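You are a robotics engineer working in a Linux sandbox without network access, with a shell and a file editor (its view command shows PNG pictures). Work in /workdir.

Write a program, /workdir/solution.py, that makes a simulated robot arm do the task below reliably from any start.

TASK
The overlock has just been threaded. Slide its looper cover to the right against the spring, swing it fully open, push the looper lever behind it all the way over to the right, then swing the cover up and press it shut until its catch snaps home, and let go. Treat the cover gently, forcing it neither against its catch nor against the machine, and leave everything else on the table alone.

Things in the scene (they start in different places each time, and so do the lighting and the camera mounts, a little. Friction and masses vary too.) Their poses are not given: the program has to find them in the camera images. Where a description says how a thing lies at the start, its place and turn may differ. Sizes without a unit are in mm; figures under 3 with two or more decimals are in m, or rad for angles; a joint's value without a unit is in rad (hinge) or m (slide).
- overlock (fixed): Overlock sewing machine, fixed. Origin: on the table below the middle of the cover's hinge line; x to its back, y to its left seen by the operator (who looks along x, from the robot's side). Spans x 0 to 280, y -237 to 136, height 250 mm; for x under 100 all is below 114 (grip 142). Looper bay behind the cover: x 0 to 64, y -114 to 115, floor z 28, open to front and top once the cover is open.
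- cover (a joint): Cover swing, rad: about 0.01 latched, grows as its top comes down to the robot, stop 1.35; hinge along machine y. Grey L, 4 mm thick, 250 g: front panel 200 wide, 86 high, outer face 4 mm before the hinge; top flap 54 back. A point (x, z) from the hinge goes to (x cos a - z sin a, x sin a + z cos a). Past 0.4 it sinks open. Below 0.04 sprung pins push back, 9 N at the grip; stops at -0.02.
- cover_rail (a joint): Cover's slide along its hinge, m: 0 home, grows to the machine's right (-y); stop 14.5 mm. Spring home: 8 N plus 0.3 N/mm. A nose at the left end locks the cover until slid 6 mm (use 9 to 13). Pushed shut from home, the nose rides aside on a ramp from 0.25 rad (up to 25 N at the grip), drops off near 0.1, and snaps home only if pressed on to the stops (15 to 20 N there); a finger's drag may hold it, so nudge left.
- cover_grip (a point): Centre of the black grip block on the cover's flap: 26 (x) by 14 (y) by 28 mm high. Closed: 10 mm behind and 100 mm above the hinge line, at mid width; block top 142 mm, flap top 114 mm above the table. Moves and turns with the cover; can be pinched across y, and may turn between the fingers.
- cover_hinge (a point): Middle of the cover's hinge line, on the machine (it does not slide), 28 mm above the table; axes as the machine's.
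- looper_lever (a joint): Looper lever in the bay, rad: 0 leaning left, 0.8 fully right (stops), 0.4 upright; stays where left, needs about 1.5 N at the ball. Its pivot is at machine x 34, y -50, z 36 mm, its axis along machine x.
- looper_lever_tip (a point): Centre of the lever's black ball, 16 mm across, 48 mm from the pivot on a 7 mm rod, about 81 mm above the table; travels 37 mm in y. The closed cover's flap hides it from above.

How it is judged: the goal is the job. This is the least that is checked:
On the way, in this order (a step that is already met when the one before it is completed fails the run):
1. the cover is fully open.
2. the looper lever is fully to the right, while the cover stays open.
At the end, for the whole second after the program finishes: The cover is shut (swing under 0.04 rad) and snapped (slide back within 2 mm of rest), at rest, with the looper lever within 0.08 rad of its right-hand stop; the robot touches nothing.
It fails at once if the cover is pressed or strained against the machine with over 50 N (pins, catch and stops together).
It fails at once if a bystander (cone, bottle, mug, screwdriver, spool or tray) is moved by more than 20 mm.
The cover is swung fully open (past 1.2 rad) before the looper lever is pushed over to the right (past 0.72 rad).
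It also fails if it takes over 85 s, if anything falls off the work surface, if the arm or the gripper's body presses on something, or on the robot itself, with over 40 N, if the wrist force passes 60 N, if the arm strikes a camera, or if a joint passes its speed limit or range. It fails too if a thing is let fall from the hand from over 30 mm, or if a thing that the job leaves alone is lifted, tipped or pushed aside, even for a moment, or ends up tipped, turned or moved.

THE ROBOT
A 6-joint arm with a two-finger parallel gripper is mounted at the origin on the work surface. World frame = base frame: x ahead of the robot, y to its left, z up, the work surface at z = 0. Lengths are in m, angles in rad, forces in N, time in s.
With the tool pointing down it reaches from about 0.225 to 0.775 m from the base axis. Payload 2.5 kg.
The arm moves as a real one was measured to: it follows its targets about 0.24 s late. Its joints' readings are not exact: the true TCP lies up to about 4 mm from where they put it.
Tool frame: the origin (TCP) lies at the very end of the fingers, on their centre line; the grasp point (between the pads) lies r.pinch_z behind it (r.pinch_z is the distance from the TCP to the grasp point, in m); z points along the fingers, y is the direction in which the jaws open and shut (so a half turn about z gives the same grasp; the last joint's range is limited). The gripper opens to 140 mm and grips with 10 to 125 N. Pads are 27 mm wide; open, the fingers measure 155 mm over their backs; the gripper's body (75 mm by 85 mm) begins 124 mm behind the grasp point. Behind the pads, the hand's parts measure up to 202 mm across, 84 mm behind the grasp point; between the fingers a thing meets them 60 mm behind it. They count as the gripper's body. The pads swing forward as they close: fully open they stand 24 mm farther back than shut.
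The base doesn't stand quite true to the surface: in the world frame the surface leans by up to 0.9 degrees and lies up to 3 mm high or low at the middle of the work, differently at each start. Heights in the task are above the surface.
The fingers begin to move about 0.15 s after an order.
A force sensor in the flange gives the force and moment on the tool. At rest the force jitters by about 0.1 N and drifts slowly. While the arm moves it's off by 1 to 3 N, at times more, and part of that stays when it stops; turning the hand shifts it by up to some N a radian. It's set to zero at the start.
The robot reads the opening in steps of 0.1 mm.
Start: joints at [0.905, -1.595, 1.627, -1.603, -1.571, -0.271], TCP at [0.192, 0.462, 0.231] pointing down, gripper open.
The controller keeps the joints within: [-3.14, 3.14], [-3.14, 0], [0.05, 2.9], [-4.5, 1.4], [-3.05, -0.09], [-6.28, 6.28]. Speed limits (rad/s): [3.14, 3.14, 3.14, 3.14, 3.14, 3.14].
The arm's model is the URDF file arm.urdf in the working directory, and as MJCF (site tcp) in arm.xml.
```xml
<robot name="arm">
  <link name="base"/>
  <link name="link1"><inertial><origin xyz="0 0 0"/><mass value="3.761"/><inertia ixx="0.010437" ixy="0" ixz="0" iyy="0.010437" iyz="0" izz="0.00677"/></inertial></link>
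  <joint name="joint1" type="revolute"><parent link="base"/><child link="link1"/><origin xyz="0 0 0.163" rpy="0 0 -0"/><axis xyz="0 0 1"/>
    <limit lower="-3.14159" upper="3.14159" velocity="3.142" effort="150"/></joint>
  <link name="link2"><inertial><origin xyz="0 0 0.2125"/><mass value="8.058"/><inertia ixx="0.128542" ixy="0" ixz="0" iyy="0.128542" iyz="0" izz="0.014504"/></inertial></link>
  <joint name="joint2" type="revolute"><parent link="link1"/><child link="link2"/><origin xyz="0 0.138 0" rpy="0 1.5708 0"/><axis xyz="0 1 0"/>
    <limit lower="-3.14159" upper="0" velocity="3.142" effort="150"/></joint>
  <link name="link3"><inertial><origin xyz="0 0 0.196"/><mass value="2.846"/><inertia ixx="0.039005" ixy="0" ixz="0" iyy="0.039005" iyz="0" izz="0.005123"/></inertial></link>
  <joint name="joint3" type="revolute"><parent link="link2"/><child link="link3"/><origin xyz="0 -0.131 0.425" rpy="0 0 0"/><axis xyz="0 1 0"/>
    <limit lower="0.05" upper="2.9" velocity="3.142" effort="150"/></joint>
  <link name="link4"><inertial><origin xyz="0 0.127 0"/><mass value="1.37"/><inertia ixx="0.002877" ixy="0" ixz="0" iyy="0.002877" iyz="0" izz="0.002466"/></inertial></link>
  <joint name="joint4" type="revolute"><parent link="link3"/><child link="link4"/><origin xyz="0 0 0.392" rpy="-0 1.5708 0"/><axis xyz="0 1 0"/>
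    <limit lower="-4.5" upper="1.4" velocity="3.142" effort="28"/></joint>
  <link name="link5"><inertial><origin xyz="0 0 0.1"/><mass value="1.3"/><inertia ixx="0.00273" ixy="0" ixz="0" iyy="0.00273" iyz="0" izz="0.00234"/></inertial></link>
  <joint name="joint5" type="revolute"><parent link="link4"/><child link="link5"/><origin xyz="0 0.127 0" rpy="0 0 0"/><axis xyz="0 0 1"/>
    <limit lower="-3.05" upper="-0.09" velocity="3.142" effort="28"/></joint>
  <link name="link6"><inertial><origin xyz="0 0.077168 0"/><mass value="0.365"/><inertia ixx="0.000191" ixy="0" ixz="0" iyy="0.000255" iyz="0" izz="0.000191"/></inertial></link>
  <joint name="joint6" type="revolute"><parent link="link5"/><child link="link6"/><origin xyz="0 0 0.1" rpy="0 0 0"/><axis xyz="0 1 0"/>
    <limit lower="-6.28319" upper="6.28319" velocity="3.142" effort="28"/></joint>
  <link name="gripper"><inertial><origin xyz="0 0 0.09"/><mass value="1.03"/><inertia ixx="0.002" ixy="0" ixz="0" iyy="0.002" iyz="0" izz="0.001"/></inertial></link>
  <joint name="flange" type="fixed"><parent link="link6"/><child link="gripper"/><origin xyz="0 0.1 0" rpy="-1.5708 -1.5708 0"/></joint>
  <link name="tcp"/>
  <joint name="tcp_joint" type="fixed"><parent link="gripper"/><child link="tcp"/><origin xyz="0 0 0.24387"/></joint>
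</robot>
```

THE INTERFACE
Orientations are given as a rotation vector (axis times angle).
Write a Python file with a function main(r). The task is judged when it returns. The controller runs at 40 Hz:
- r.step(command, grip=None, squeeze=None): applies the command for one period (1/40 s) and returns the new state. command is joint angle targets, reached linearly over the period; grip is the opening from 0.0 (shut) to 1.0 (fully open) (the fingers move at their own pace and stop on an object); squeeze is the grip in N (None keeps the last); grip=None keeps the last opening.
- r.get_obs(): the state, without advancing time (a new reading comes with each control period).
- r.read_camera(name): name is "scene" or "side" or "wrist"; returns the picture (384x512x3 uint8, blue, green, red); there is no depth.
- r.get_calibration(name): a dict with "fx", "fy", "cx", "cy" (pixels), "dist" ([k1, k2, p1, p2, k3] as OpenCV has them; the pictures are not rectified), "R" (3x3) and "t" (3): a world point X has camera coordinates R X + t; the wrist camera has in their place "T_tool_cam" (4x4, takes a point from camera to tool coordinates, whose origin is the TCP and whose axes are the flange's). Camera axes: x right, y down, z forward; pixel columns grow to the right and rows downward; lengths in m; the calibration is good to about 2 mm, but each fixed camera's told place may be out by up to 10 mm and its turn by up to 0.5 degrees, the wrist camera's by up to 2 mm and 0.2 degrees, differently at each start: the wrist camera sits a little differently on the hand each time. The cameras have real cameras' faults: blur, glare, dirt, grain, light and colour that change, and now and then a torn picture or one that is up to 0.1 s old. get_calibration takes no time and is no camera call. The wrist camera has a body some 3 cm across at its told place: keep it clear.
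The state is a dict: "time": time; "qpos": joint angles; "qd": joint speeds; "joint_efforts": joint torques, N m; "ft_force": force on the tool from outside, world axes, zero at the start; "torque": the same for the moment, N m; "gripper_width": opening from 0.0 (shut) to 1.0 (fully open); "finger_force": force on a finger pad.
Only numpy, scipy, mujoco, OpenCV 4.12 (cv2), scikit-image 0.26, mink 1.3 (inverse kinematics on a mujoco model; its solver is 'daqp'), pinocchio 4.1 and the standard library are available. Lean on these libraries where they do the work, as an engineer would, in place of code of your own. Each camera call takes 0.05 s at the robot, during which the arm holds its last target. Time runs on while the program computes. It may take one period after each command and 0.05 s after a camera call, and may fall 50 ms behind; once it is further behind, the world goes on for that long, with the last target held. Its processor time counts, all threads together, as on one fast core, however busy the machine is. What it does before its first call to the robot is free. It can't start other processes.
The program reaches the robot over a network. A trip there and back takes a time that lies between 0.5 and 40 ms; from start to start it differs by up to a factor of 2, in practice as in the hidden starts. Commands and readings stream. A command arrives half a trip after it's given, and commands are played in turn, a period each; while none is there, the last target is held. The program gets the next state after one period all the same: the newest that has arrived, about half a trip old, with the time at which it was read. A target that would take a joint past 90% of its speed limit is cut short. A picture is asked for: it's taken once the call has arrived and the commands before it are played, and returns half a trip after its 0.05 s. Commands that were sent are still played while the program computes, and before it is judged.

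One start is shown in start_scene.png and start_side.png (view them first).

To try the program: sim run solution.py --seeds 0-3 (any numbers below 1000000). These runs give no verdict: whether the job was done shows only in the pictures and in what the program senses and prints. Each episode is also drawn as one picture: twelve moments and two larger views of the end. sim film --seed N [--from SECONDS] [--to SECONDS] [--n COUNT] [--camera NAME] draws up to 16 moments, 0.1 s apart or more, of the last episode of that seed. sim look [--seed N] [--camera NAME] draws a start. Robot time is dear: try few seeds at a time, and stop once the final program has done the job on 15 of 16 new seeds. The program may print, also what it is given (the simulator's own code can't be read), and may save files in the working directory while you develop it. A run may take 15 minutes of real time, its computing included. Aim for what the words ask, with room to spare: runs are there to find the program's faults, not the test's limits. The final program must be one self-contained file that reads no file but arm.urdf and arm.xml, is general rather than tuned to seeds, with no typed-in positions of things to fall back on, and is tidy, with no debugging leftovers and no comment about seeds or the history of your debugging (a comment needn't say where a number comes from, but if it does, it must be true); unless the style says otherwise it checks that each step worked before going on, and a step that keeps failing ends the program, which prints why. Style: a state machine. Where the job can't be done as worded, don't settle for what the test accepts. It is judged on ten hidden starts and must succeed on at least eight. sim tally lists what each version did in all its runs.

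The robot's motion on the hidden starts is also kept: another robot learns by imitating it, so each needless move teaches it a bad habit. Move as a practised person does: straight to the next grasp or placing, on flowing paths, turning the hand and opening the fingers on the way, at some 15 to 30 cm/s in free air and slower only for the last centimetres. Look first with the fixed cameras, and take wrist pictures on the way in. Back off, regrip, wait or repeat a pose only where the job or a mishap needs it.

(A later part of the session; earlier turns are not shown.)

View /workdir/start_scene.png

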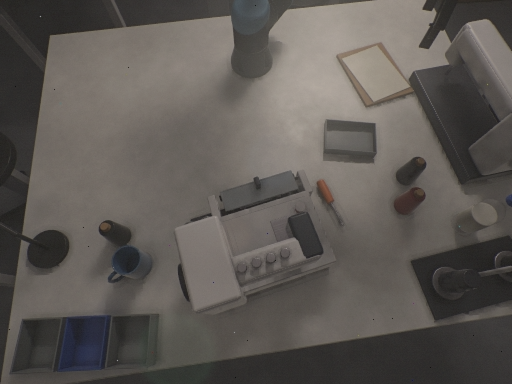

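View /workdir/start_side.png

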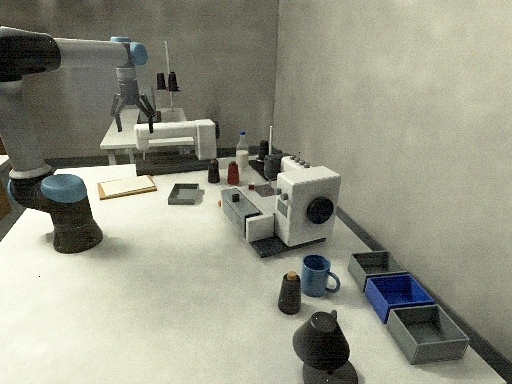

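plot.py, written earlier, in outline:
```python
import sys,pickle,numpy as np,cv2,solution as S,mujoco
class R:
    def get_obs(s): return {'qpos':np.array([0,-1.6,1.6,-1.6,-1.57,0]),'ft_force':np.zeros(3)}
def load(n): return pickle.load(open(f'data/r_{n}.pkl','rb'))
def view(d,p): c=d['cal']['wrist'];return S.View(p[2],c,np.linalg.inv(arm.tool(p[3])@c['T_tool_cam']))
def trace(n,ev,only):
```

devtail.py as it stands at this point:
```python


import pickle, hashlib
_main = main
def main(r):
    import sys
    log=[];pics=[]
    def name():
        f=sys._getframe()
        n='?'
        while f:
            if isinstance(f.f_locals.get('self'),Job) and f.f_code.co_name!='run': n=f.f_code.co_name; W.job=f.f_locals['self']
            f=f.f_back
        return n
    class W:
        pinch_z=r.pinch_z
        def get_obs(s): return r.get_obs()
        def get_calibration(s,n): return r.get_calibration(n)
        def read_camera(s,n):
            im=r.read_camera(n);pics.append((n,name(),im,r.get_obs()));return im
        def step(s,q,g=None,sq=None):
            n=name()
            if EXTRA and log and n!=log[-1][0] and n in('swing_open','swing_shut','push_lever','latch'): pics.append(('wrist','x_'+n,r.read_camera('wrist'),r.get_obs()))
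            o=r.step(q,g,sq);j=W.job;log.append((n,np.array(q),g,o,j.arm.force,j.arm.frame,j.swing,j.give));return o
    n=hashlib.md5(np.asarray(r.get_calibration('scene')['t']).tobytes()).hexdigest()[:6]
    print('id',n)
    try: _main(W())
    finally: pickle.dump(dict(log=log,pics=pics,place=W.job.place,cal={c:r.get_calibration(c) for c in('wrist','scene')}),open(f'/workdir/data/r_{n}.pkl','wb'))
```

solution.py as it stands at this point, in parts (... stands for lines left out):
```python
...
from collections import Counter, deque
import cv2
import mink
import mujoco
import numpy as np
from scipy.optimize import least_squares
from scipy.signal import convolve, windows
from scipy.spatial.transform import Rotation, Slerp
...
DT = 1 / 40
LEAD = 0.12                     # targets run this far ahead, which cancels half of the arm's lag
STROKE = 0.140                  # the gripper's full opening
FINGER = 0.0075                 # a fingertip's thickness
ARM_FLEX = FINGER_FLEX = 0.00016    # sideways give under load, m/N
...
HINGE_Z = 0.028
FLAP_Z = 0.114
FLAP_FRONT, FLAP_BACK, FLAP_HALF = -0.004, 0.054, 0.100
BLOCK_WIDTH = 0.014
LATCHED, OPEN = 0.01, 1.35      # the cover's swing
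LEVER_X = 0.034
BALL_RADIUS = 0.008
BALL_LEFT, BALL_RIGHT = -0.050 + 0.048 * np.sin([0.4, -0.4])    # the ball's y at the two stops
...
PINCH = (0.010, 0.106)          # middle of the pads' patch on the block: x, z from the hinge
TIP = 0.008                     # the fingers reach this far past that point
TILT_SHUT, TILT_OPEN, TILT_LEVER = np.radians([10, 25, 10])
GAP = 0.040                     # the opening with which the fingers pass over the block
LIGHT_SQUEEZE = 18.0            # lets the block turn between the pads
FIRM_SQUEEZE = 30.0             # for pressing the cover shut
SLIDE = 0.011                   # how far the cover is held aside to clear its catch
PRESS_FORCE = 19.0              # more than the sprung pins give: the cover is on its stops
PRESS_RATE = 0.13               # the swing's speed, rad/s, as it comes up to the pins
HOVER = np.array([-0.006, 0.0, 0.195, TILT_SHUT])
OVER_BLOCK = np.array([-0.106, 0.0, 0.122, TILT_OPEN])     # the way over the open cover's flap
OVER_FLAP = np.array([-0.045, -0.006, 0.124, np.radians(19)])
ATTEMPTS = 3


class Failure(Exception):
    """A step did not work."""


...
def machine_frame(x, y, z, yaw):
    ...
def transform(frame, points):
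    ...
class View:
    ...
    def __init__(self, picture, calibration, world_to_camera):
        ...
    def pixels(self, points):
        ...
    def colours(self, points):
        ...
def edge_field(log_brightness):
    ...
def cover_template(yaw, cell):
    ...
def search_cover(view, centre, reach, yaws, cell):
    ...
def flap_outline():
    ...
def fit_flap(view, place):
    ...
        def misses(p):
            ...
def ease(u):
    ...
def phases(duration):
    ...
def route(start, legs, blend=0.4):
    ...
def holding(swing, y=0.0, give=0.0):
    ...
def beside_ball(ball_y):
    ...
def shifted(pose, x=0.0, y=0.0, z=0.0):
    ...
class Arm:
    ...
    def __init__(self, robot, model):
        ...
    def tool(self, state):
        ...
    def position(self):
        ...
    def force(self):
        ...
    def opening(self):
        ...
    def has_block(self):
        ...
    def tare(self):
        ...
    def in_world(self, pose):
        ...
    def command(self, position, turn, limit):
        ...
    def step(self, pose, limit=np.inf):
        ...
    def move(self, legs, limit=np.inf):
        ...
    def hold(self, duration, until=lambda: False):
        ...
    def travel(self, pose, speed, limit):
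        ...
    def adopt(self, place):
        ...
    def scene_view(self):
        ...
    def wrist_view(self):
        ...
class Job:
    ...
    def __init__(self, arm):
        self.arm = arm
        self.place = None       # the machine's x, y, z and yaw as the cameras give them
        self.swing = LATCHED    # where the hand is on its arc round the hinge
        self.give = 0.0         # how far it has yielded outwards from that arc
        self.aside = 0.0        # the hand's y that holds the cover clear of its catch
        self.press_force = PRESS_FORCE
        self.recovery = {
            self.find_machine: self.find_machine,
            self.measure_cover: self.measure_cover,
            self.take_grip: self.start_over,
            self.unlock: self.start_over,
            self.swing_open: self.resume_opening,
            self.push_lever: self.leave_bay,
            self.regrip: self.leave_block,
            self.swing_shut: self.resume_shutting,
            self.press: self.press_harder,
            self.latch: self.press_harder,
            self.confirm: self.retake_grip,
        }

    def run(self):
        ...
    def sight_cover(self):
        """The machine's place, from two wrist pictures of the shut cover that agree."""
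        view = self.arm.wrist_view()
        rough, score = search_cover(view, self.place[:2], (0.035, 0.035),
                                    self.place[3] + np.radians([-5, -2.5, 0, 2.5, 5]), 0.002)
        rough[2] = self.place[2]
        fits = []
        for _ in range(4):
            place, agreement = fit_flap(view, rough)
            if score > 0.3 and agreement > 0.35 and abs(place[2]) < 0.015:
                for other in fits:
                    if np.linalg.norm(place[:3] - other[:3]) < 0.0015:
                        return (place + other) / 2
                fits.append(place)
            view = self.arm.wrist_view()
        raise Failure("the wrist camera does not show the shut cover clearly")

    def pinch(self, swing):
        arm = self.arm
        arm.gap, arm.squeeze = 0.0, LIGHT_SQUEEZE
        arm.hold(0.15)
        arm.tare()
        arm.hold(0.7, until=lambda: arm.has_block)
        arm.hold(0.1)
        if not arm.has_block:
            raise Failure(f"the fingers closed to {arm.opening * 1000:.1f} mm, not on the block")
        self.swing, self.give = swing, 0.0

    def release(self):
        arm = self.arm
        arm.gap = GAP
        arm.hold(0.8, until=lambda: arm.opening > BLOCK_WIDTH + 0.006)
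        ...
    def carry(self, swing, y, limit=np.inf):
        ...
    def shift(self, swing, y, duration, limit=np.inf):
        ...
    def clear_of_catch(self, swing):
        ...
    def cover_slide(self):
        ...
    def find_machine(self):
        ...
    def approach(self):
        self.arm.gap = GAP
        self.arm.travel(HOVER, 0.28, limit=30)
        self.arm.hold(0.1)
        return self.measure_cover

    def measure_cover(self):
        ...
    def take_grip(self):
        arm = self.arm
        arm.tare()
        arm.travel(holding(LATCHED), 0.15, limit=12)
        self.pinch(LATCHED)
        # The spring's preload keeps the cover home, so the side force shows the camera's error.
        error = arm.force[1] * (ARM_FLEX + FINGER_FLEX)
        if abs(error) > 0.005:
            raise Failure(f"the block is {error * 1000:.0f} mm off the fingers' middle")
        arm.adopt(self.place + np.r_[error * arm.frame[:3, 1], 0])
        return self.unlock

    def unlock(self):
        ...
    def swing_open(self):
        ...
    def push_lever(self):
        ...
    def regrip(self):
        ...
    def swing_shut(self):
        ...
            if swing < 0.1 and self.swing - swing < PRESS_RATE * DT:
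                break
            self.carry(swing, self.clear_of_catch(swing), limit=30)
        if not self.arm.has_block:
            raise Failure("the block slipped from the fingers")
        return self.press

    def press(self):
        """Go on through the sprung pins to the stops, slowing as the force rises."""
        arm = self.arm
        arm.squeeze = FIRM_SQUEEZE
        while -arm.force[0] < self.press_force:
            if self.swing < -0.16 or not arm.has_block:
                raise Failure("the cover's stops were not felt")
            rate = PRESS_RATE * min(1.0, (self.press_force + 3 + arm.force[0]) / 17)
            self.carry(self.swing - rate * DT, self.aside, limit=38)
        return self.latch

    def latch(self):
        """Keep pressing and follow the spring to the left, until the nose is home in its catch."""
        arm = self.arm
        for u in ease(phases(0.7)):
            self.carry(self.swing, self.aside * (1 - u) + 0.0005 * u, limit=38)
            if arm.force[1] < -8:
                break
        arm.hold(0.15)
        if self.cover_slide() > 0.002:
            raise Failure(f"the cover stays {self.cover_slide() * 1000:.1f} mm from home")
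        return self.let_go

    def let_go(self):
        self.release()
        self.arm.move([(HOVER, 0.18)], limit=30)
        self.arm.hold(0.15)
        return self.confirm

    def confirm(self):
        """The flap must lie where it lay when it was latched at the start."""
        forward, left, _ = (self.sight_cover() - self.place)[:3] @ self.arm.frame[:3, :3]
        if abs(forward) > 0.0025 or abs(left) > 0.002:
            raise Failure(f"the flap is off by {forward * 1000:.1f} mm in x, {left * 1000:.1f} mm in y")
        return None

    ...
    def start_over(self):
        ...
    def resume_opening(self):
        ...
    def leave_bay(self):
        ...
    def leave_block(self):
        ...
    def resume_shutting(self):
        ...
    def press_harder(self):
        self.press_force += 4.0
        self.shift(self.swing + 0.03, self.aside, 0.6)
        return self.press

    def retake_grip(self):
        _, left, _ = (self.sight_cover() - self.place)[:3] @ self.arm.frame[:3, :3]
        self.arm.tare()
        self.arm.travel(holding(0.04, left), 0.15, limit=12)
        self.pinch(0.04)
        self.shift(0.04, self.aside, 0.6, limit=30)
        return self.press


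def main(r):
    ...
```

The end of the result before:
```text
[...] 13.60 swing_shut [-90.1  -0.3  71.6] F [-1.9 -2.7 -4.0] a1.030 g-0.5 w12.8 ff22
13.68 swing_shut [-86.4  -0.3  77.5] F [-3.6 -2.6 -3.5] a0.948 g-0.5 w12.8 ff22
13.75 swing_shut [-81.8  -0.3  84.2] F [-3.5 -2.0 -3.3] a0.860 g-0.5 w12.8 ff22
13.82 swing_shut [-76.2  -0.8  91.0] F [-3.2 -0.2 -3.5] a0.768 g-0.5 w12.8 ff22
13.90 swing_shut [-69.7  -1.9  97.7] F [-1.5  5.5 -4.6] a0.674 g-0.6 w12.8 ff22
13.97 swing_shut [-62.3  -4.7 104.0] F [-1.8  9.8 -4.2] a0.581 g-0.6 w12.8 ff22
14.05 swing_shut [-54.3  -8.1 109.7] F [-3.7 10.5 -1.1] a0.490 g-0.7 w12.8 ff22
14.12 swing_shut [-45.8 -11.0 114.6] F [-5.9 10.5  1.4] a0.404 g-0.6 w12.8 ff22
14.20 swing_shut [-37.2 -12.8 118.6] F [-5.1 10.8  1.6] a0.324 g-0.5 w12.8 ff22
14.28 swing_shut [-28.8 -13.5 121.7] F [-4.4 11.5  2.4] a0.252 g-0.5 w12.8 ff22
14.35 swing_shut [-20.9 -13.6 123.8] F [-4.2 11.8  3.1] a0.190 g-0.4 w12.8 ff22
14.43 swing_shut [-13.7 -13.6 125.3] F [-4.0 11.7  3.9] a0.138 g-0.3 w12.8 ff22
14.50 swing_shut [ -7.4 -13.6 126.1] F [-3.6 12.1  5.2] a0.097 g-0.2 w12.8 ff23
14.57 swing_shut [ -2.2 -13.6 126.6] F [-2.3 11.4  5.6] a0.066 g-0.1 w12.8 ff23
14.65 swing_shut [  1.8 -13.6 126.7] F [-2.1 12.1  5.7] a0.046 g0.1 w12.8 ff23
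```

```bash
cd /workdir; python3 - <<'E'
s=open('solution.py').read()
a=s.index('    def press(self):');b=s.index('    def let_go(self):')
s=s[:a]+'''    def press(self):
        """Lean the nose on the catch and press on through the sprung pins until it snaps in."""
        arm = self.arm
        arm.squeeze = FIRM_SQUEEZE
        for _ in phases(4.0):
            if self.cover_slide() < 0.002:
                return self.latch
            if self.swing < -0.17 or not arm.has_block:
                break
            forward = PRESS_RATE * np.clip((self.press_force + arm.force[0]) / 20, 0, 1)
            left = np.clip(0.0014 * (arm.force[1] + NUDGE_FORCE), -0.02, 0.02)
            self.carry(self.swing - forward * DT, arm.pose[1] + left * DT, limit=38)
        raise Failure(f"the catch did not snap: the cover is {self.cover_slide() * 1000:.1f} mm from home")

    def latch(self):
        """Follow the spring to the left, so that the fingers cannot keep the cover from home."""
        arm = self.arm
        while arm.pose[1] < 0.0005 and arm.force[1] > -7:
            self.carry(self.swing, arm.pose[1] + 0.012 * DT, limit=38)
        arm.hold(0.15)
        if self.cover_slide() > 0.002:
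            raise Failure(f"the cover stays {self.cover_slide() * 1000:.1f} mm from home")
        return self.let_go

'''+s[b:]
s=s.replace("PRESS_FORCE = 19.0              # more than the sprung pins give: the cover is on its stops","PRESS_FORCE = 23.0              # pressing slows to a halt at this force\nNUDGE_FORCE = 4.0               # to the left, while pressing")
open('solution.py','w').write(s)
E
(cat solution.py devtail.py; echo EXTRA=False) > dev.py; sim run dev.py --seeds 0,11; python3 plot.py s 76b7b7 472d2e;python3 plot.py t 76b7b7 2 press latch press_harder let_go| head -70; python3 plot.py t 472d2e 2 press latch | head -50
```

```text
seed 0: ran (18.3 s, 0.23 s of it while the program computed)
  peaks (forces smoothed over 0.04 s; joint_speed as a share of its limit): {'wrist_N': 17.79, 'joint_speed': 0.23}
  printed:
    id 76b7b7
    Done: the lever is over to the right and the cover is shut and latched.
seed 11: ran (18.14 s, 0.19 s of it while the program computed)
  peaks (forces smoothed over 0.04 s; joint_speed as a share of its limit): {'wrist_N': 15.07, 'joint_speed': 0.24}
  printed:
    id 472d2e
    Done: the lever is over to the right and the cover is shut and latched.
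seed 0 drawn, picture: /workdir/pics/film_22_0.png
seed 11 drawn, picture: /workdir/pics/film_22_11.png
2 run
== 76b7b7 place [ 589.9   -7.1    4.0 -413.7] T 16.9 pics [2, 2] q3max 2.37
  peak approach:11 take_grip:4 unlock:16 swing_open:19 push_lever:7 regrip:12 swing_shut:13 press:13 latch:14 let_go:14
  end take_grip [ 10.4  -0.4 126.3] F [-1.0 -2.8  1.7] a0.010 g0.0 slide 0.8
  end unlock [  9.6 -12.9 126.3] F [-5.1 14.8  0.8] a0.010 g0.1 slide 10.5
  end swing_open [-99.4  -0.0  56.3] F [ 1.0 -0.3  1.8] a1.330 g2.3 slide 0.1
  end push_lever [ 34.8 -53.8  72.8] F [ 0.2  5.4 -3.7] a1.330 g2.3 slide 52.9
  end press [ 15.5  -2.3 124.9] F [-8.0  1.9  5.3] a-0.059 g-0.6 slide 2.0
  end latch [  16.6    0.2  124.8] F [-10.8  -4.8   5.5] a-0.059 g-0.3 slide 0.6
  seen confirm [-0.0  0.1 -0.2] 0.94
  seen confirm [ 0.0  0.1 -0.1] 0.94
== 472d2e place [ 490.8  -41.0   -3.0 -541.5] T 16.7 pics [2, 2] q3max 2.57
  peak approach:4 take_grip:3 unlock:15 swing_open:15 push_lever:6 regrip:12 swing_shut:14 press:14 latch:14 let_go:14
  end take_grip [  10.4    0.3  126.3] F [-0.2  2.6  0.9] a0.010 g0.0 slide -0.7
  end unlock [  9.8 -13.2 126.3] F [-4.8 14.2  1.1] a0.010 g0.2 slide 11.0
  end swing_open [-98.0  -0.1  55.9] F [-1.1 -1.6  0.2] a1.330 g0.9 slide 0.3
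  end push_lever [ 34.9 -53.9  72.9] F [ 1.7  4.8 -1.9] a1.330 g0.9 slide 53.2
  end press [ 14.8  -2.4 126.5] F [-8.4  2.9  6.6] a-0.052 g1.3 slide 1.9
  end latch [  15.8    0.2  126.5] F [-11.2  -3.3   6.6] a-0.052 g1.6 slide 0.3
  seen confirm [-0.2  0.1 -0.2] 0.97
  seen confirm [-0.0  0.1 -0.2] 1.0
14.55 press      [  5.7 -13.3 125.3] F [-2.6 11.8  3.5] a0.032 g-1.4 w12.3 ff33
14.60 press      [  6.7 -13.2 125.4] F [-3.6 11.5  4.5] a0.025 g-1.4 w12.3 ff33
14.65 press      [  7.5 -12.7 125.3] F [-4.0 10.8  4.3] a0.019 g-1.3 w12.3 ff33
14.70 press      [  8.2 -11.9 125.3] F [-3.7 10.5  4.0] a0.013 g-1.2 w12.3 ff33
14.75 press      [  8.8 -11.0 125.3] F [-3.7 10.4  3.7] a0.006 g-1.2 w12.3 ff33
14.80 press      [  9.4 -10.0 125.3] F [-3.6 10.0  3.7] a0.000 g-1.1 w12.3 ff33
14.85 press      [ 10.1  -9.0 125.3] F [-3.8  9.9  3.6] a-0.006 g-1.1 w12.3 ff33
14.90 press      [ 10.7  -8.1 125.2] F [-3.7  9.5  3.1] a-0.012 g-1.1 w12.3 ff33
14.95 press      [ 11.3  -7.1 125.2] F [-3.4  9.0  2.8] a-0.019 g-1.0 w12.3 ff33
15.00 press      [ 12.0  -6.2 125.2] F [-3.5  9.0  2.7] a-0.025 g-1.0 w12.3 ff33
15.05 press      [ 12.6  -5.4 125.1] F [-3.5  8.4  2.6] a-0.031 g-1.0 w12.3 ff33
15.10 press      [ 13.1  -5.0 125.1] F [-6.2  5.0  5.2] a-0.037 g-0.9 w12.3 ff33
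15.15 press      [ 13.7  -4.3 125.0] F [-8.5  2.5  6.9] a-0.042 g-0.8 w12.3 ff33
15.20 press      [ 14.3  -3.7 125.0] F [-8.1  1.6  5.9] a-0.047 g-0.7 w12.3 ff33
15.25 press      [ 14.9  -3.1 124.9] F [-7.6  1.3  5.7] a-0.052 g-0.7 w12.3 ff33
15.30 press      [ 15.3  -2.6 124.9] F [-7.8  1.7  5.6] a-0.057 g-0.6 w12.3 ff33
15.35 latch      [ 15.7  -2.0 124.9] F [-8.4  2.3  5.3] a-0.059 g-0.5 w12.3 ff33
15.40 latch      [ 16.1  -1.5 124.8] F [-9.5  3.3  5.8] a-0.059 g-0.5 w12.3 ff33
15.45 latch      [ 16.3  -0.9 124.8] F [-10.6   4.2   6.6] a-0.059 g-0.4 w12.3 ff33
15.50 latch      [ 16.5  -0.6 124.8] F [-11.1   3.6   6.5] a-0.059 g-0.3 w12.3 ff33
15.55 latch      [ 16.5  -0.3 124.8] F [-11.3   0.9   6.1] a-0.059 g-0.3 w12.3 ff33
15.60 latch      [ 16.5  -0.1 124.8] F [-11.4  -1.5   5.9] a-0.059 g-0.3 w12.3 ff33
15.65 latch      [  16.6    0.1  124.8] F [-11.1  -3.5   5.8] a-0.059 g-0.3 w12.3 ff33
15.70 latch      [  16.6    0.2  124.8] F [-10.8  -4.8   5.5] a-0.059 g-0.3 w12.3 ff33
15.75 let_go     [  16.6    0.2  124.8] F [-11.0  -5.5   5.6] a-0.059 g-0.3 w12.3 ff33
15.80 let_go     [  16.6    0.2  124.8] F [-11.1  -5.7   5.4] a-0.059 g-0.3 w12.3 ff33
15.85 let_go     [  16.6    0.2  124.8] F [-11.2  -5.7   5.4] a-0.059 g-0.3 w12.3 ff33
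15.90 let_go     [  16.9    0.5  124.9] F [-10.5  -5.3   3.5] a-0.059 g-0.3 w18.2 ff0
15.95 let_go     [  17.4    0.7  125.1] F [-2.5 -1.7 -1.9] a-0.059 g-0.3 w30.5 ff0
16.00 let_go     [  17.5    0.7  125.1] F [ 0.7  0.1 -2.3] a-0.059 g-0.3 w39.4 ff0
16.05 let_go     [  17.5    0.7  125.1] F [ 0.7 -0.0 -2.2] a-0.059 g-0.3 w40.0 ff0
16.10 let_go     [  17.3    0.7  125.3] F [ 0.7 -0.1 -2.3] a-0.059 g-0.3 w40.0 ff0
16.15 let_go     [  16.9    0.7  126.4] F [ 1.0  0.0 -2.7] a-0.059 g-0.3 w40.0 ff0
16.20 let_go     [  16.0    0.6  128.8] F [ 1.1 -0.1 -3.2] a-0.059 g-0.3 w40.0 ff0
16.25 let_go     [  14.5    0.5  133.1] F [ 1.4 -0.3 -3.6] a-0.059 g-0.3 w40.0 ff0
16.30 let_go     [  12.4    0.5  139.2] F [ 1.7 -0.4 -3.5] a-0.059 g-0.3 w40.0 ff0
16.35 let_go     [  10.0    0.4  146.7] F [ 1.6 -0.4 -3.3] a-0.059 g-0.3 w40.0 ff0
16.40 let_go     [   7.4    0.4  154.9] F [ 1.3 -0.7 -2.8] a-0.059 g-0.3 w40.0 ff0
16.45 let_go     [   4.6    0.3  163.4] F [ 0.5 -1.4 -2.4] a-0.059 g-0.3 w40.0 ff0
16.50 let_go     [   1.9    0.3  171.8] F [ 0.4 -0.9 -2.2] a-0.059 g-0.3 w40.0 ff0
16.55 let_go     [ -0.6   0.2 179.6] F [ 0.5  0.1 -1.8] a-0.059 g-0.3 w40.0 ff0
16.60 let_go     [ -2.7   0.2 186.0] F [ 0.2 -0.0 -1.6] a-0.059 g-0.3 w40.0 ff0
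16.65 let_go     [ -4.2   0.1 190.7] F [ 0.3 -0.3 -1.5] a-0.059 g-0.3 w40.0 ff0
16.70 let_go     [ -5.2   0.1 193.5] F [ 0.3  0.0 -1.2] a-0.059 g-0.3 w40.0 ff0
16.75 let_go     [ -5.7   0.1 194.8] F [ 0.2  0.2 -1.5] a-0.059 g-0.3 w40.0 ff0
16.80 let_go     [ -5.9   0.0 195.2] F [ 0.4  0.1 -1.9] a-0.059 g-0.3 w40.0 ff0
16.85 let_go     [ -6.0   0.0 195.3] F [ 0.8 -0.0 -2.1] a-0.059 g-0.3 w40.0 ff0
14.50 press      [  5.5 -13.6 126.8] F [-2.5 12.1  5.1] a0.032 g0.2 w12.3 ff33
14.55 press      [  6.6 -13.5 126.8] F [-3.2 11.8  6.3] a0.025 g0.3 w12.3 ff33
14.60 press      [  7.4 -13.0 126.8] F [-3.5 10.9  6.9] a0.019 g0.4 w12.3 ff33
14.65 press      [  8.1 -12.2 126.8] F [-3.3 11.0  6.2] a0.012 g0.5 w12.3 ff33
14.70 press      [  8.7 -11.3 126.8] F [-3.7 11.0  5.9] a0.006 g0.6 w12.3 ff33
14.75 press      [  9.3 -10.4 126.8] F [-4.0 10.8  5.4] a-0.000 g0.7 w12.3 ff33
14.80 press      [  9.9  -9.4 126.8] F [-3.6 10.6  4.5] a-0.006 g0.7 w12.3 ff33
14.85 press      [ 10.5  -8.4 126.8] F [-3.6 10.3  4.1] a-0.013 g0.8 w12.3 ff33
14.90 press      [ 11.2  -7.5 126.7] F [-3.9 10.1  3.9] a-0.019 g0.8 w12.3 ff33
14.95 press      [ 11.8  -6.5 126.7] F [-3.6  9.8  3.8] a-0.025 g0.9 w12.3 ff33
15.00 press      [ 12.2  -5.6 126.6] F [-4.8  8.8  5.0] a-0.031 g0.9 w12.3 ff33
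15.05 press      [ 12.8  -4.8 126.6] F [-9.1  6.9  8.1] a-0.036 g1.0 w12.3 ff33
15.10 press      [ 13.4  -4.1 126.6] F [-9.2  5.1  7.8] a-0.041 g1.1 w12.3 ff33
15.15 press      [ 14.0  -3.4 126.6] F [-8.5  3.8  7.2] a-0.045 g1.2 w12.3 ff33
15.20 press      [ 14.5  -2.7 126.6] F [-8.3  3.0  6.8] a-0.050 g1.3 w12.3 ff33
15.25 latch      [ 15.0  -2.0 126.5] F [-8.5  3.0  6.3] a-0.052 g1.4 w12.3 ff33
15.30 latch      [ 15.4  -1.3 126.5] F [-8.9  3.8  6.2] a-0.052 g1.5 w12.3 ff33
15.35 latch      [ 15.6  -0.7 126.5] F [-10.1   4.6   7.0] a-0.052 g1.5 w12.3 ff33
15.40 latch      [ 15.7  -0.4 126.5] F [-11.0   3.5   7.1] a-0.052 g1.6 w12.3 ff33
15.45 latch      [ 15.8  -0.1 126.5] F [-11.1   1.0   7.1] a-0.052 g1.6 w12.3 ff33
15.50 latch      [  15.8    0.1  126.5] F [-11.0  -1.5   6.8] a-0.052 g1.6 w12.3 ff33
15.55 latch      [  15.8    0.2  126.5] F [-11.2  -3.3   6.6] a-0.052 g1.6 w12.3 ff33
```

```bash
cd /workdir; python3 - <<'E'
s=open('solution.py').read()
def rep(a,b):
    global s
    assert a in s,a
    s=s.replace(a,b)
rep('''            if self.cover_slide() < 0.002:
                return self.latch
''','''            on_pins = -arm.force[0] > PIN_FORCE
            if on_pins and self.cover_slide() < 0.002:
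                return self.latch
''')
rep('''            left = np.clip(0.0014''','''            if on_pins and arm.force[1] > 6:    # the hand still bears the spring: let the nose land first
                forward = 0.0
            left = np.clip(0.0014''')
rep("PRESS_FORCE = 23.0 ","PIN_FORCE = 7.5                 # more than this is the sprung pins, not the pads' drag\nPRESS_FORCE = 23.0 ")
rep('''        arm.tare()
        for pose in route(arm.pose, legs):
            arm.step(pose, limit=15)
            if pose[2] > 0.100:
                arm.gap = 0.0
            if pose[1] < stop[1] + 0.006 and arm.force[1] > 5.5:
                break
''','''        arm.tare()
        drag = deque(maxlen=8)      # the side force while the lever is still moving
        for pose in route(arm.pose, legs):
            arm.step(pose, limit=15)
            if pose[2] > 0.100:
                arm.gap = 0.0
            if pose[1] > stop[1] + 0.005:
                drag.append(arm.force[1])
            elif arm.force[1] > np.median(drag) + 2.5:
                break
''')
rep("abs(forward) > 0.0025 or abs(left) > 0.002","abs(forward) > 0.0015 or abs(left) > 0.0015")
rep('''        self.press_force += 4.0
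        self.shift(self.swing + 0.03, self.aside, 0.6)''','''        self.press_force += 3.0
        self.shift(self.swing + 0.06, self.aside, 0.7)''')
s=s.replace("press_harder","press_again")
open('solution.py','w').write(s)
s=open('devtail.py').read()
s=s.replace("n in('swing_open','swing_shut','push_lever','latch')","n in('swing_shut',)")
open('devtail.py','w').write(s)
E
(cat solution.py devtail.py; echo EXTRA=True) > dev.py; sim run dev.py --seeds 20-25 | tee out.txt; python3 plot.py s $(grep ' id ' out.txt | awk '{print $2}')
cat > pics.py <<'E'
from plot import *
rows=[]
for n in sys.argv[1:]:
    d=load(n);F=S.machine_frame(*d['place']);r=[]
    for key in('measure_cover','x_swing_shut'):
        p=[p for p in d['pics'] if p[1]==key][0];v=view(d,p)
        y0=120 if key[0]=='m' else 20
        im=cv2.resize(v.picture[y0:y0+100,170:420],None,fx=3,fy=3,interpolation=cv2.INTER_CUBIC).clip(0,255).astype('u1')
        P=S.flap_outline()[0] if key[0]=='m' else np.array([[.034,S.BALL_RIGHT,.0802],[.034,S.BALL_LEFT,.0802]])
        for u in v.pixels(S.transform(F,P)): cv2.circle(im,tuple(((u-[170,y0]+.5)*3).astype(int).tolist()),1 if key[0]=='m' else 26,(0,0,255),1)
        r.append(im)
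    rows.append(np.hstack(r))
cv2.imwrite('a.png',np.vstack(rows))
E
python3 pics.py $(grep ' id ' out.txt | awk '{print $2}')
```

View /workdir/a.png

```text
seed 20: ran (18.78 s, 0.23 s of it while the program computed)
  peaks (forces smoothed over 0.04 s; joint_speed as a share of its limit): {'wrist_N': 16.22, 'joint_speed': 0.29}
  printed:
    id 974198
    Done: the lever is over to the right and the cover is shut and latched.
seed 21: ran (18.12 s, 0.28 s of it while the program computed)
  peaks (forces smoothed over 0.04 s; joint_speed as a share of its limit): {'wrist_N': 18.38, 'joint_speed': 0.27}
  printed:
    id a4b3e2
    Done: the lever is over to the right and the cover is shut and latched.
seed 22: ran (18.81 s, 0.43 s of it while the program computed)
  peaks (forces smoothed over 0.04 s; joint_speed as a share of its limit): {'wrist_N': 16.04, 'joint_speed': 0.28}
  printed:
    id 398611
    Done: the lever is over to the right and the cover is shut and latched.
seed 23: ran (18.26 s, 0.35 s of it while the program computed)
  peaks (forces smoothed over 0.04 s; joint_speed as a share of its limit): {'wrist_N': 19.57, 'joint_speed': 0.19}
  printed:
    id ab9feb
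    Done: the lever is over to the right and the cover is shut and latched.
seed 24: ran (17.77 s, 0.17 s of it while the program computed)
  peaks (forces smoothed over 0.04 s; joint_speed as a share of its limit): {'wrist_N': 18.73, 'joint_speed': 0.26}
  printed:
    id e6a125
    Done: the lever is over to the right and the cover is shut and latched.
seed 25: ran (18.87 s, 0.29 s of it while the program computed)
  peaks (forces smoothed over 0.04 s; joint_speed as a share of its limit): {'wrist_N': 15.5, 'joint_speed': 0.29}
  printed:
    id 0af2a8
    Done: the lever is over to the right and the cover is shut and latched.
seed 20 drawn, picture: /workdir/pics/film_28_20.png
seed 21 drawn, picture: /workdir/pics/film_28_21.png
seed 22 drawn, picture: /workdir/pics/film_28_22.png
seed 23 drawn, picture: /workdir/pics/film_28_23.png
seed 24 drawn, picture: /workdir/pics/film_28_24.png
seed 25 drawn, picture: /workdir/pics/film_28_25.png
6 run
== 974198 place [652.4 -57.2   4.7 -30.2] T 17.3 pics [2, 2] q3max 2.28
  peak approach:7 take_grip:2 unlock:17 swing_open:17 push_lever:6 regrip:10 swing_shut:13 press:13 latch:13 let_go:12
  end take_grip [ 10.4  -0.0 126.2] F [-0.1  0.0  0.6] a0.010 g0.0 slide 0.0
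  end unlock [  9.9 -12.8 126.4] F [-5.8 15.0  3.4] a0.010 g0.5 slide 10.3
  end swing_open [-99.1  -0.2  56.4] F [-0.1 -2.0  1.7] a1.330 g2.0 slide 0.5
  end push_lever [ 34.9 -54.5  72.7] F [ 1.2  4.6 -3.3] a1.330 g2.0 slide 53.8
  end press [ 15.9  -2.1 125.5] F [-7.9  2.3  4.0] a-0.064 g0.3 slide 1.8
  end latch [ 17.0  -0.0 125.4] F [-10.6  -2.6   3.5] a-0.064 g0.5 slide 0.5
  seen confirm [-0.0  0.0 -0.1] 0.94
  seen confirm [-0.0  0.0  0.1] 0.94
== a4b3e2 place [ 541.3   83.6    3.4   66.4] T 16.7 pics [2, 2] q3max 2.53
  peak approach:3 take_grip:1 unlock:16 swing_open:18 push_lever:7 regrip:11 swing_shut:13 press:13 latch:14 let_go:13
  end take_grip [ 10.4  -0.1 126.3] F [-0.4 -0.1  0.8] a0.010 g0.0 slide 0.1
  end unlock [  9.9 -13.0 126.4] F [-5.5 14.9  3.0] a0.010 g0.4 slide 10.6
  end swing_open [-100.1   -0.1   56.5] F [ 1.3 -2.6  0.9] a1.330 g3.0 slide 0.6
  end push_lever [ 34.9 -54.3  72.8] F [-1.0  6.0 -2.5] a1.330 g3.0 slide 53.4
  end press [ 15.1  -2.2 123.5] F [-8.9  1.5  2.8] a-0.056 g-1.6 slide 2.0
  end latch [  16.0    0.1  123.4] F [-12.0  -4.0   3.4] a-0.056 g-1.4 slide 0.6
  seen confirm [ 0.1 -0.0  0.0] 0.94
  seen confirm [ 0.1 -0.0  0.0] 0.94
== 398611 place [ 631.8  -21.0   -0.7 -127.1] T 17.3 pics [2, 2] q3max 2.34
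  peak approach:3 take_grip:1 unlock:16 swing_open:16 push_lever:6 regrip:11 swing_shut:13 press:14 latch:15 let_go:14
  end take_grip [ 10.4  -0.0 126.2] F [-0.0  0.0  0.4] a0.010 g0.0 slide 0.0
  end unlock [  9.8 -12.7 126.4] F [-5.8 14.7  2.6] a0.010 g0.4 slide 10.4
  end swing_open [-99.2  -0.1  56.3] F [ 1.2 -2.4  0.2] a1.330 g2.1 slide 0.5
  end push_lever [ 34.9 -54.4  72.7] F [-0.5  5.8 -1.5] a1.330 g2.1 slide 53.5
  end press [ 15.1  -2.1 124.9] F [-9.8  1.3  3.9] a-0.056 g-0.2 slide 1.9
  end latch [  16.0    0.0  124.8] F [-12.6  -3.6   4.0] a-0.056 g-0.0 slide 0.6
  seen confirm [ 0.0  0.1  0.0] 0.94
  seen confirm [ 0.0  0.1  0.0] 1.0
== ab9feb place [ 623.4  100.5    6.4 -474.5] T 16.8 pics [2, 2] q3max 2.16
  peak approach:8 take_grip:1 unlock:15 swing_open:20 push_lever:7 regrip:13 swing_shut:13 press:14 latch:14 let_go:14
  end take_grip [ 10.4  -0.0 126.2] F [-0.3 -0.2  0.5] a0.010 g0.0 slide 0.0
  end unlock [  9.5 -12.9 126.3] F [-4.7 14.6  0.2] a0.010 g-0.1 slide 10.6
  end swing_open [-98.9  -0.1  56.1] F [-0.2 -2.8  1.3] a1.330 g1.7 slide 0.6
  end push_lever [ 34.9 -54.0  72.9] F [ 1.0  5.5 -3.3] a1.330 g1.7 slide 53.1
  end press [ 15.6  -2.2 126.0] F [-7.7  1.6  6.1] a-0.060 g0.5 slide 1.9
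  end latch [  16.7    0.4  126.0] F [-11.4  -4.6   6.8] a-0.060 g0.8 slide 0.3
  seen confirm [-0.0  0.0  0.1] 1.0
  seen confirm [-0.0  0.0  0.0] 0.94
== e6a125 place [ 515.5   81.9    3.6 -129.7] T 16.3 pics [2, 2] q3max 2.56
  peak approach:3 take_grip:14 unlock:16 swing_open:18 push_lever:5 regrip:10 swing_shut:13 press:13 latch:14 let_go:13
  end take_grip [ 10.5  -1.4 126.4] F [ -2.1 -10.5   4.3] a0.010 g0.0 slide 3.0
  end unlock [  9.7 -13.1 126.4] F [-4.9 14.7  1.3] a0.010 g0.5 slide 10.7
  end swing_open [-99.7   0.0  56.4] F [ 0.8  0.7  0.0] a1.330 g2.6 slide -0.1
  end push_lever [ 34.8 -53.2  72.8] F [-0.1  4.4 -1.6] a1.330 g2.6 slide 52.5
  end press [ 14.9  -2.0 124.6] F [-8.1  1.8  4.3] a-0.054 g-0.5 slide 1.7
  end latch [  15.9    0.3  124.6] F [-11.3  -3.1   5.5] a-0.054 g-0.3 slide 0.2
  seen confirm [-0.1 -0.1  0.0] 0.81
  seen confirm [ 0.1 -0.1 -0.0] 0.69
== 0af2a8 place [ 651.3  -57.1    1.0 -132.7] T 17.4 pics [2, 2] q3max 2.29
  peak approach:3 take_grip:6 unlock:16 swing_open:16 push_lever:6 regrip:11 swing_shut:13 press:13 latch:13 let_go:12
  end take_grip [ 10.4  -0.9 126.4] F [-0.6 -5.7  0.9] a0.010 g0.0 slide 1.9
  end unlock [  9.9 -12.8 126.6] F [-5.6 14.0  3.6] a0.010 g0.5 slide 10.6
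  end swing_open [-99.5  -0.2  56.4] F [-0.2 -2.3  0.9] a1.330 g2.5 slide 0.6
  end push_lever [ 34.9 -54.5  72.7] F [ 0.5  5.4 -2.0] a1.330 g2.5 slide 53.6
  end press [ 15.3  -2.2 124.5] F [-8.3  2.5  3.4] a-0.059 g-0.6 slide 1.8
  end latch [ 16.4  -0.1 124.4] F [-11.5  -2.6   3.6] a-0.059 g-0.4 slide 0.5
  seen confirm [-0.1 -0.0  0.0] 1.0
  seen confirm [ 0.0 -0.0  0.1] 1.0
```

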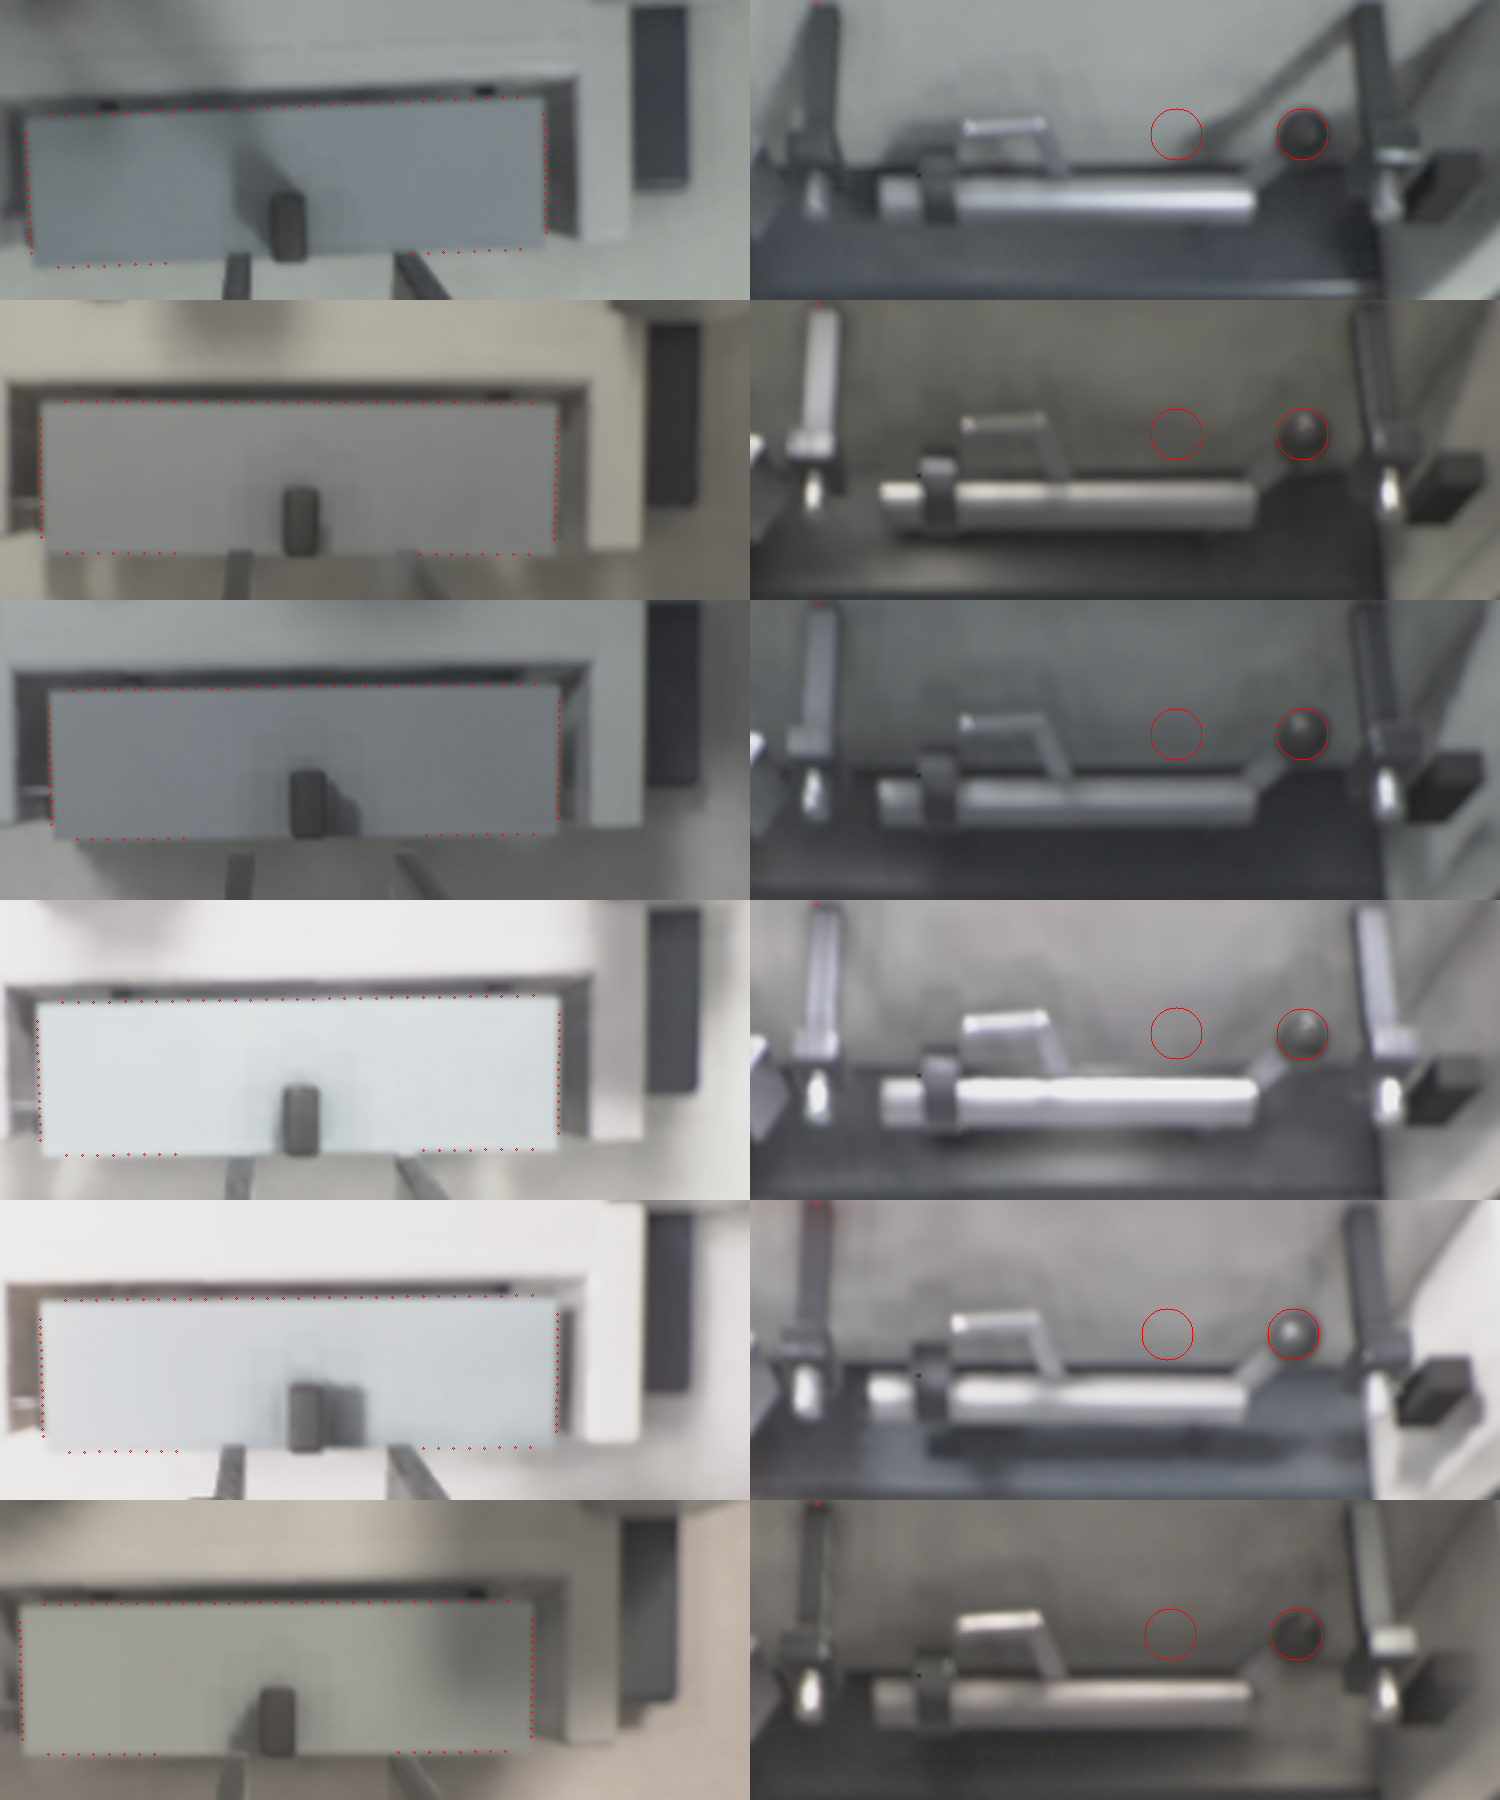

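```bash
cd /workdir; python3 - <<'E'
s=open('solution.py').read()
def rep(a,b):
    global s
    assert a in s,a
    s=s.replace(a,b)
rep("if abs(error) > 0.005:","if abs(error) > 0.007:")
rep('''        """The flap must lie where it lay when it was latched at the start."""
        forward, left, _ = (self.sight_cover() - self.place)[:3] @ self.arm.frame[:3, :3]
        if abs(forward) > 0.0015 or abs(left) > 0.0015:
            raise Failure(f"the flap is off by {forward * 1000:.1f} mm in x, {left * 1000:.1f} mm in y")
''','''        offset = self.flap_offset()
        if max(abs(offset)) > SAME_PLACE:
            raise Failure(f"the flap lies {np.round(offset * 1000, 1)} mm from its latched place")
''')
rep('''        _, left, _ = (self.sight_cover() - self.place)[:3] @ self.arm.frame[:3, :3]
        self.arm.tare()
        self.arm.travel(holding(0.04, left), 0.15, limit=12)
''','''        offset = self.flap_offset()
        if max(abs(offset)) <= SAME_PLACE:
            return self.confirm
        self.arm.tare()
        self.arm.travel(holding(0.04, offset[1]), 0.15, limit=12)
''')
rep('''    def pinch(self, swing):''','''    def flap_offset(self):
        """The flap's x and y from where it lay, latched, at the start."""
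        return (self.sight_cover() - self.place)[:3] @ self.arm.frame[:3, :2]

    def pinch(self, swing):''')
rep("np.linalg.norm(place[:3] - other[:3]) < 0.0015","np.linalg.norm(place[:3] - other[:3]) < SAME_PLACE")
rep("ATTEMPTS = 3","SAME_PLACE = 0.0015             # two sightings this close count as the same\nATTEMPTS = 3")
open('solution.py','w').write(s)
E
cat > t2.py <<'E'
from plot import *
import glob,common
def sv(im,c):
    T=np.eye(4);T[:3,:3]=c['R'];T[:3,3]=c['t'];return S.View(im,c,T)
items=[(np.median(common.load(i)['scene'],0).astype('u1'),common.load(i)['cal_scene']) for i in range(12)]
ids='974198 a4b3e2 398611 ab9feb e6a125 0af2a8'.split()
for n in ids:
    d=load(n);items.append((np.median([p[2] for p in d['pics'][:3]],0).astype('u1'),d['cal']['scene']))
Y=np.radians(np.arange(-48,49,4))
for im,c in items:
    p,s=S.search_cover(sv(im,c),(.55,0),(.18,.28),Y,.004)
    v=sv(im,c);P=S.transform(S.machine_frame(*p),np.array([[-.02,-.125,.114],[-.02,.125,.114],[.075,.125,.114],[.075,-.125,.114]]))
    m=np.zeros(im.shape[:2],'u1');cv2.fillPoly(m,[v.pixels(P).astype('i4')],255)
    v.picture=cv2.inpaint(v.picture.astype('u1'),m,3,cv2.INPAINT_TELEA).astype('f4')
    p2,s2=S.search_cover(v,(.55,0),(.18,.28),Y,.004);print(f'{s:.2f} rival {s2:.2f}',p*1e3,p2*1e3)
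for n in ids:
    d=load(n);v=view(d,d['pics'][3]);print(S.search_cover(v,d['place'][:2]+.02,(.035,.035),d['place'][3]+np.radians([-4,-1.5,1,3.5]),.002)[1],S.fit_flap(v,d['place'])[1])
L=d['log'];P=np.array([arm.tool(l[3])[:3,3] for l in L]);t=np.array([l[3]['time'] for l in L]);v=np.linalg.norm(np.diff(P,axis=0),axis=1)/np.maximum(np.diff(t),.01)
last=None
for k in range(0,len(v),4):
    if L[k][0]!=last: last=L[k][0];print(f'\n{t[k]:.1f} {last}:',end=' ')
    print(f'{v[k]*100:.0f}',end=' ')
E
python3 t2.py
cat > inject.py <<'E'

_cmd=Arm.command;_todo={'take_grip':20,'unlock':15,'swing_open':40,'push_lever':62,'regrip':50,'swing_shut':45,'press':20};_n=Counter()
def command(self,*a):
    import sys
    _cmd(self,*a)
    f=sys._getframe();n=None
    while f:
        if isinstance(f.f_locals.get('self'),Job) and f.f_code.co_name!='run': n=f.f_code.co_name
        f=f.f_back
    _n[n]+=1
    if _todo.get(n)==_n[n]: raise Failure('injected')
Arm.command=command
_off=Job.flap_offset;_k=[0]
def off(self):
    _k[0]+=1
    return _off(self)+([-.002,0] if _k[0]<3 else [0,0])
Job.flap_offset=off
E
(cat solution.py inject.py devtail.py; echo EXTRA=False) > dev.py; sim run dev.py --seeds 26 | tee out.txt; python3 plot.py s $(grep ' id ' out.txt | awk '{print $2}')
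```

```text
0.82 rival 0.29 [ 582.0   -8.0    0.0 -418.9] [374.0 168.0   0.0 -69.8]
0.73 rival 0.35 [ 614.0   96.0    0.0 -209.4] [ 718.0   72.0    0.0 -209.4]
0.86 rival 0.40 [ 566.0   36.0    0.0    0.0] [718.0  24.0   0.0 -69.8]
0.64 rival 0.35 [ 514.0    0.0    0.0  279.3] [ 614.0   36.0    0.0  279.3]
0.75 rival 0.31 [ 550.0   16.0    0.0    0.0] [ 658.0    8.0    0.0    0.0]
0.83 rival 0.32 [558.0 -16.0   0.0  69.8] [718.0 -52.0   0.0  69.8]
0.72 rival 0.28 [ 578.0 -104.0    0.0  209.4] [ 690.0 -104.0    0.0  139.6]
0.64 rival 0.42 [518.0 -12.0   0.0  69.8] [622.0  -8.0   0.0   0.0]
0.71 rival 0.35 [ 510.0  140.0    0.0  558.5] [ 614.0  204.0    0.0  558.5]
0.82 rival 0.38 [606.0 -40.0   0.0 418.9] [ 714.0    8.0    0.0  488.7]
0.72 rival 0.31 [ 558.0  -48.0    0.0 -279.3] [ 414.0  196.0    0.0   69.8]
0.83 rival 0.41 [ 486.0  -48.0    0.0 -558.5] [ 546.0 -156.0    0.0 -558.5]
0.76 rival 0.25 [650.0 -64.0   0.0 -69.8] [ 378.0  244.0    0.0 -139.6]
0.58 rival 0.33 [ 538.0   80.0    0.0   69.8] [ 646.0  100.0    0.0   69.8]
0.66 rival 0.36 [ 622.0  -20.0    0.0 -139.6] [ 598.0 -268.0    0.0  -69.8]
0.54 rival 0.43 [ 618.0  100.0    0.0 -488.7] [ 710.0   32.0    0.0 -488.7]
0.82 rival 0.42 [ 510.0   80.0    0.0 -139.6] [730.0  52.0   0.0 -69.8]
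0.54 rival 0.35 [ 646.0  -68.0    0.0 -139.6] [ 614.0   -8.0    0.0 -139.6]
0.69701546 0.9375
0.5799772 0.9375
0.5675607 1.0
0.5236588 1.0
0.6077659 0.875
0.52644753 1.0

0.5 approach: 0 0 1 6 12 20 25 28 28 28 28 28 28 28 28 28 28 28 28 28 28 28 28 28 28 28 28 26 21 14 7 2 0 
4.0 take_grip: 0 0 2 5 9 12 14 13 10 6 2 0 0 0 0 
5.5 unlock: 0 0 1 1 4 4 3 1 0 
6.4 swing_open: 0 0 1 2 4 7 8 10 11 13 14 14 13 12 10 8 6 4 2 1 0 1 
8.6 push_lever: 0 2 8 16 19 16 17 21 21 20 20 19 16 10 6 6 7 7 7 6 4 2 1 1 1 1 0 
11.3 regrip: 0 1 7 16 21 22 22 21 21 19 14 17 18 13 7 3 0 0 1 0 
13.4 swing_shut: 0 0 1 2 4 6 8 10 12 13 14 13 12 11 10 8 6 4 
15.2 press: 2 2 2 2 2 1 2 2 
16.0 latch: 1 1 0 
16.3 let_go: 0 0 1 0 2 9 16 18 16 10 3 0 seed 26: ran (40.54 s, 0.31 s of it while the program computed)
  peaks (forces smoothed over 0.04 s; joint_speed as a share of its limit): {'wrist_N': 39.56, 'joint_speed': 0.26}
  printed:
    id 962925
    take_grip failed: injected
    unlock failed: injected
    swing_open failed: injected
    push_lever failed: injected
    regrip failed: injected
    swing_shut failed: injected
    press failed: injected
    confirm failed: the flap lies [-1.8 -0.1] mm from its latched place
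    press failed: the catch did not snap: the cover is 3.9 mm from home
    press failed: the hand met a force of [-33.6  -8.3  16.9] N
    Giving up at press: the job is not done.
seed 26 drawn, picture: /workdir/pics/film_29_26.png
1 run
== 962925 place [ 608.9  -40.5   -1.2 -259.9] T 39.2 pics [6, 2] q3max 2.38
  peak approach:2 take_grip:3 start_over:14 unlock:16 swing_open:16 resume_opening:11 push_lever:5 leave_bay:3 regrip:11 leave_block:2 swing_shut:14 resume_shutting:12 press:37 press_again:27 latch:15 let_go:15 retake_grip:15
  end take_grip [ 10.4  -0.5 126.3] F [-0.9 -2.8  1.8] a0.010 g0.3 slide 0.9
  end unlock [  9.8 -12.8 126.5] F [-4.7 14.8  2.1] a0.010 g0.3 slide 10.4
  end swing_open [-98.9  -0.3  56.2] F [ 0.0 -3.8  1.8] a1.330 g1.8 slide 0.9
  end push_lever [ 34.9 -54.3  72.8] F [ 2.1  4.0 -1.9] a1.330 g1.8 slide 53.7
  end press [ 12.4  -5.1 126.3] F [-32.2  -7.5  16.3] a-0.037 g1.7 slide 6.3
  end latch [  16.5    0.0  125.8] F [-13.1  -4.1   5.4] a-0.059 g0.9 slide 0.7
  seen confirm [ 0.1 -0.0 -0.1] 0.94
  seen confirm [ 0.2 -0.1 -0.1] 0.94
```

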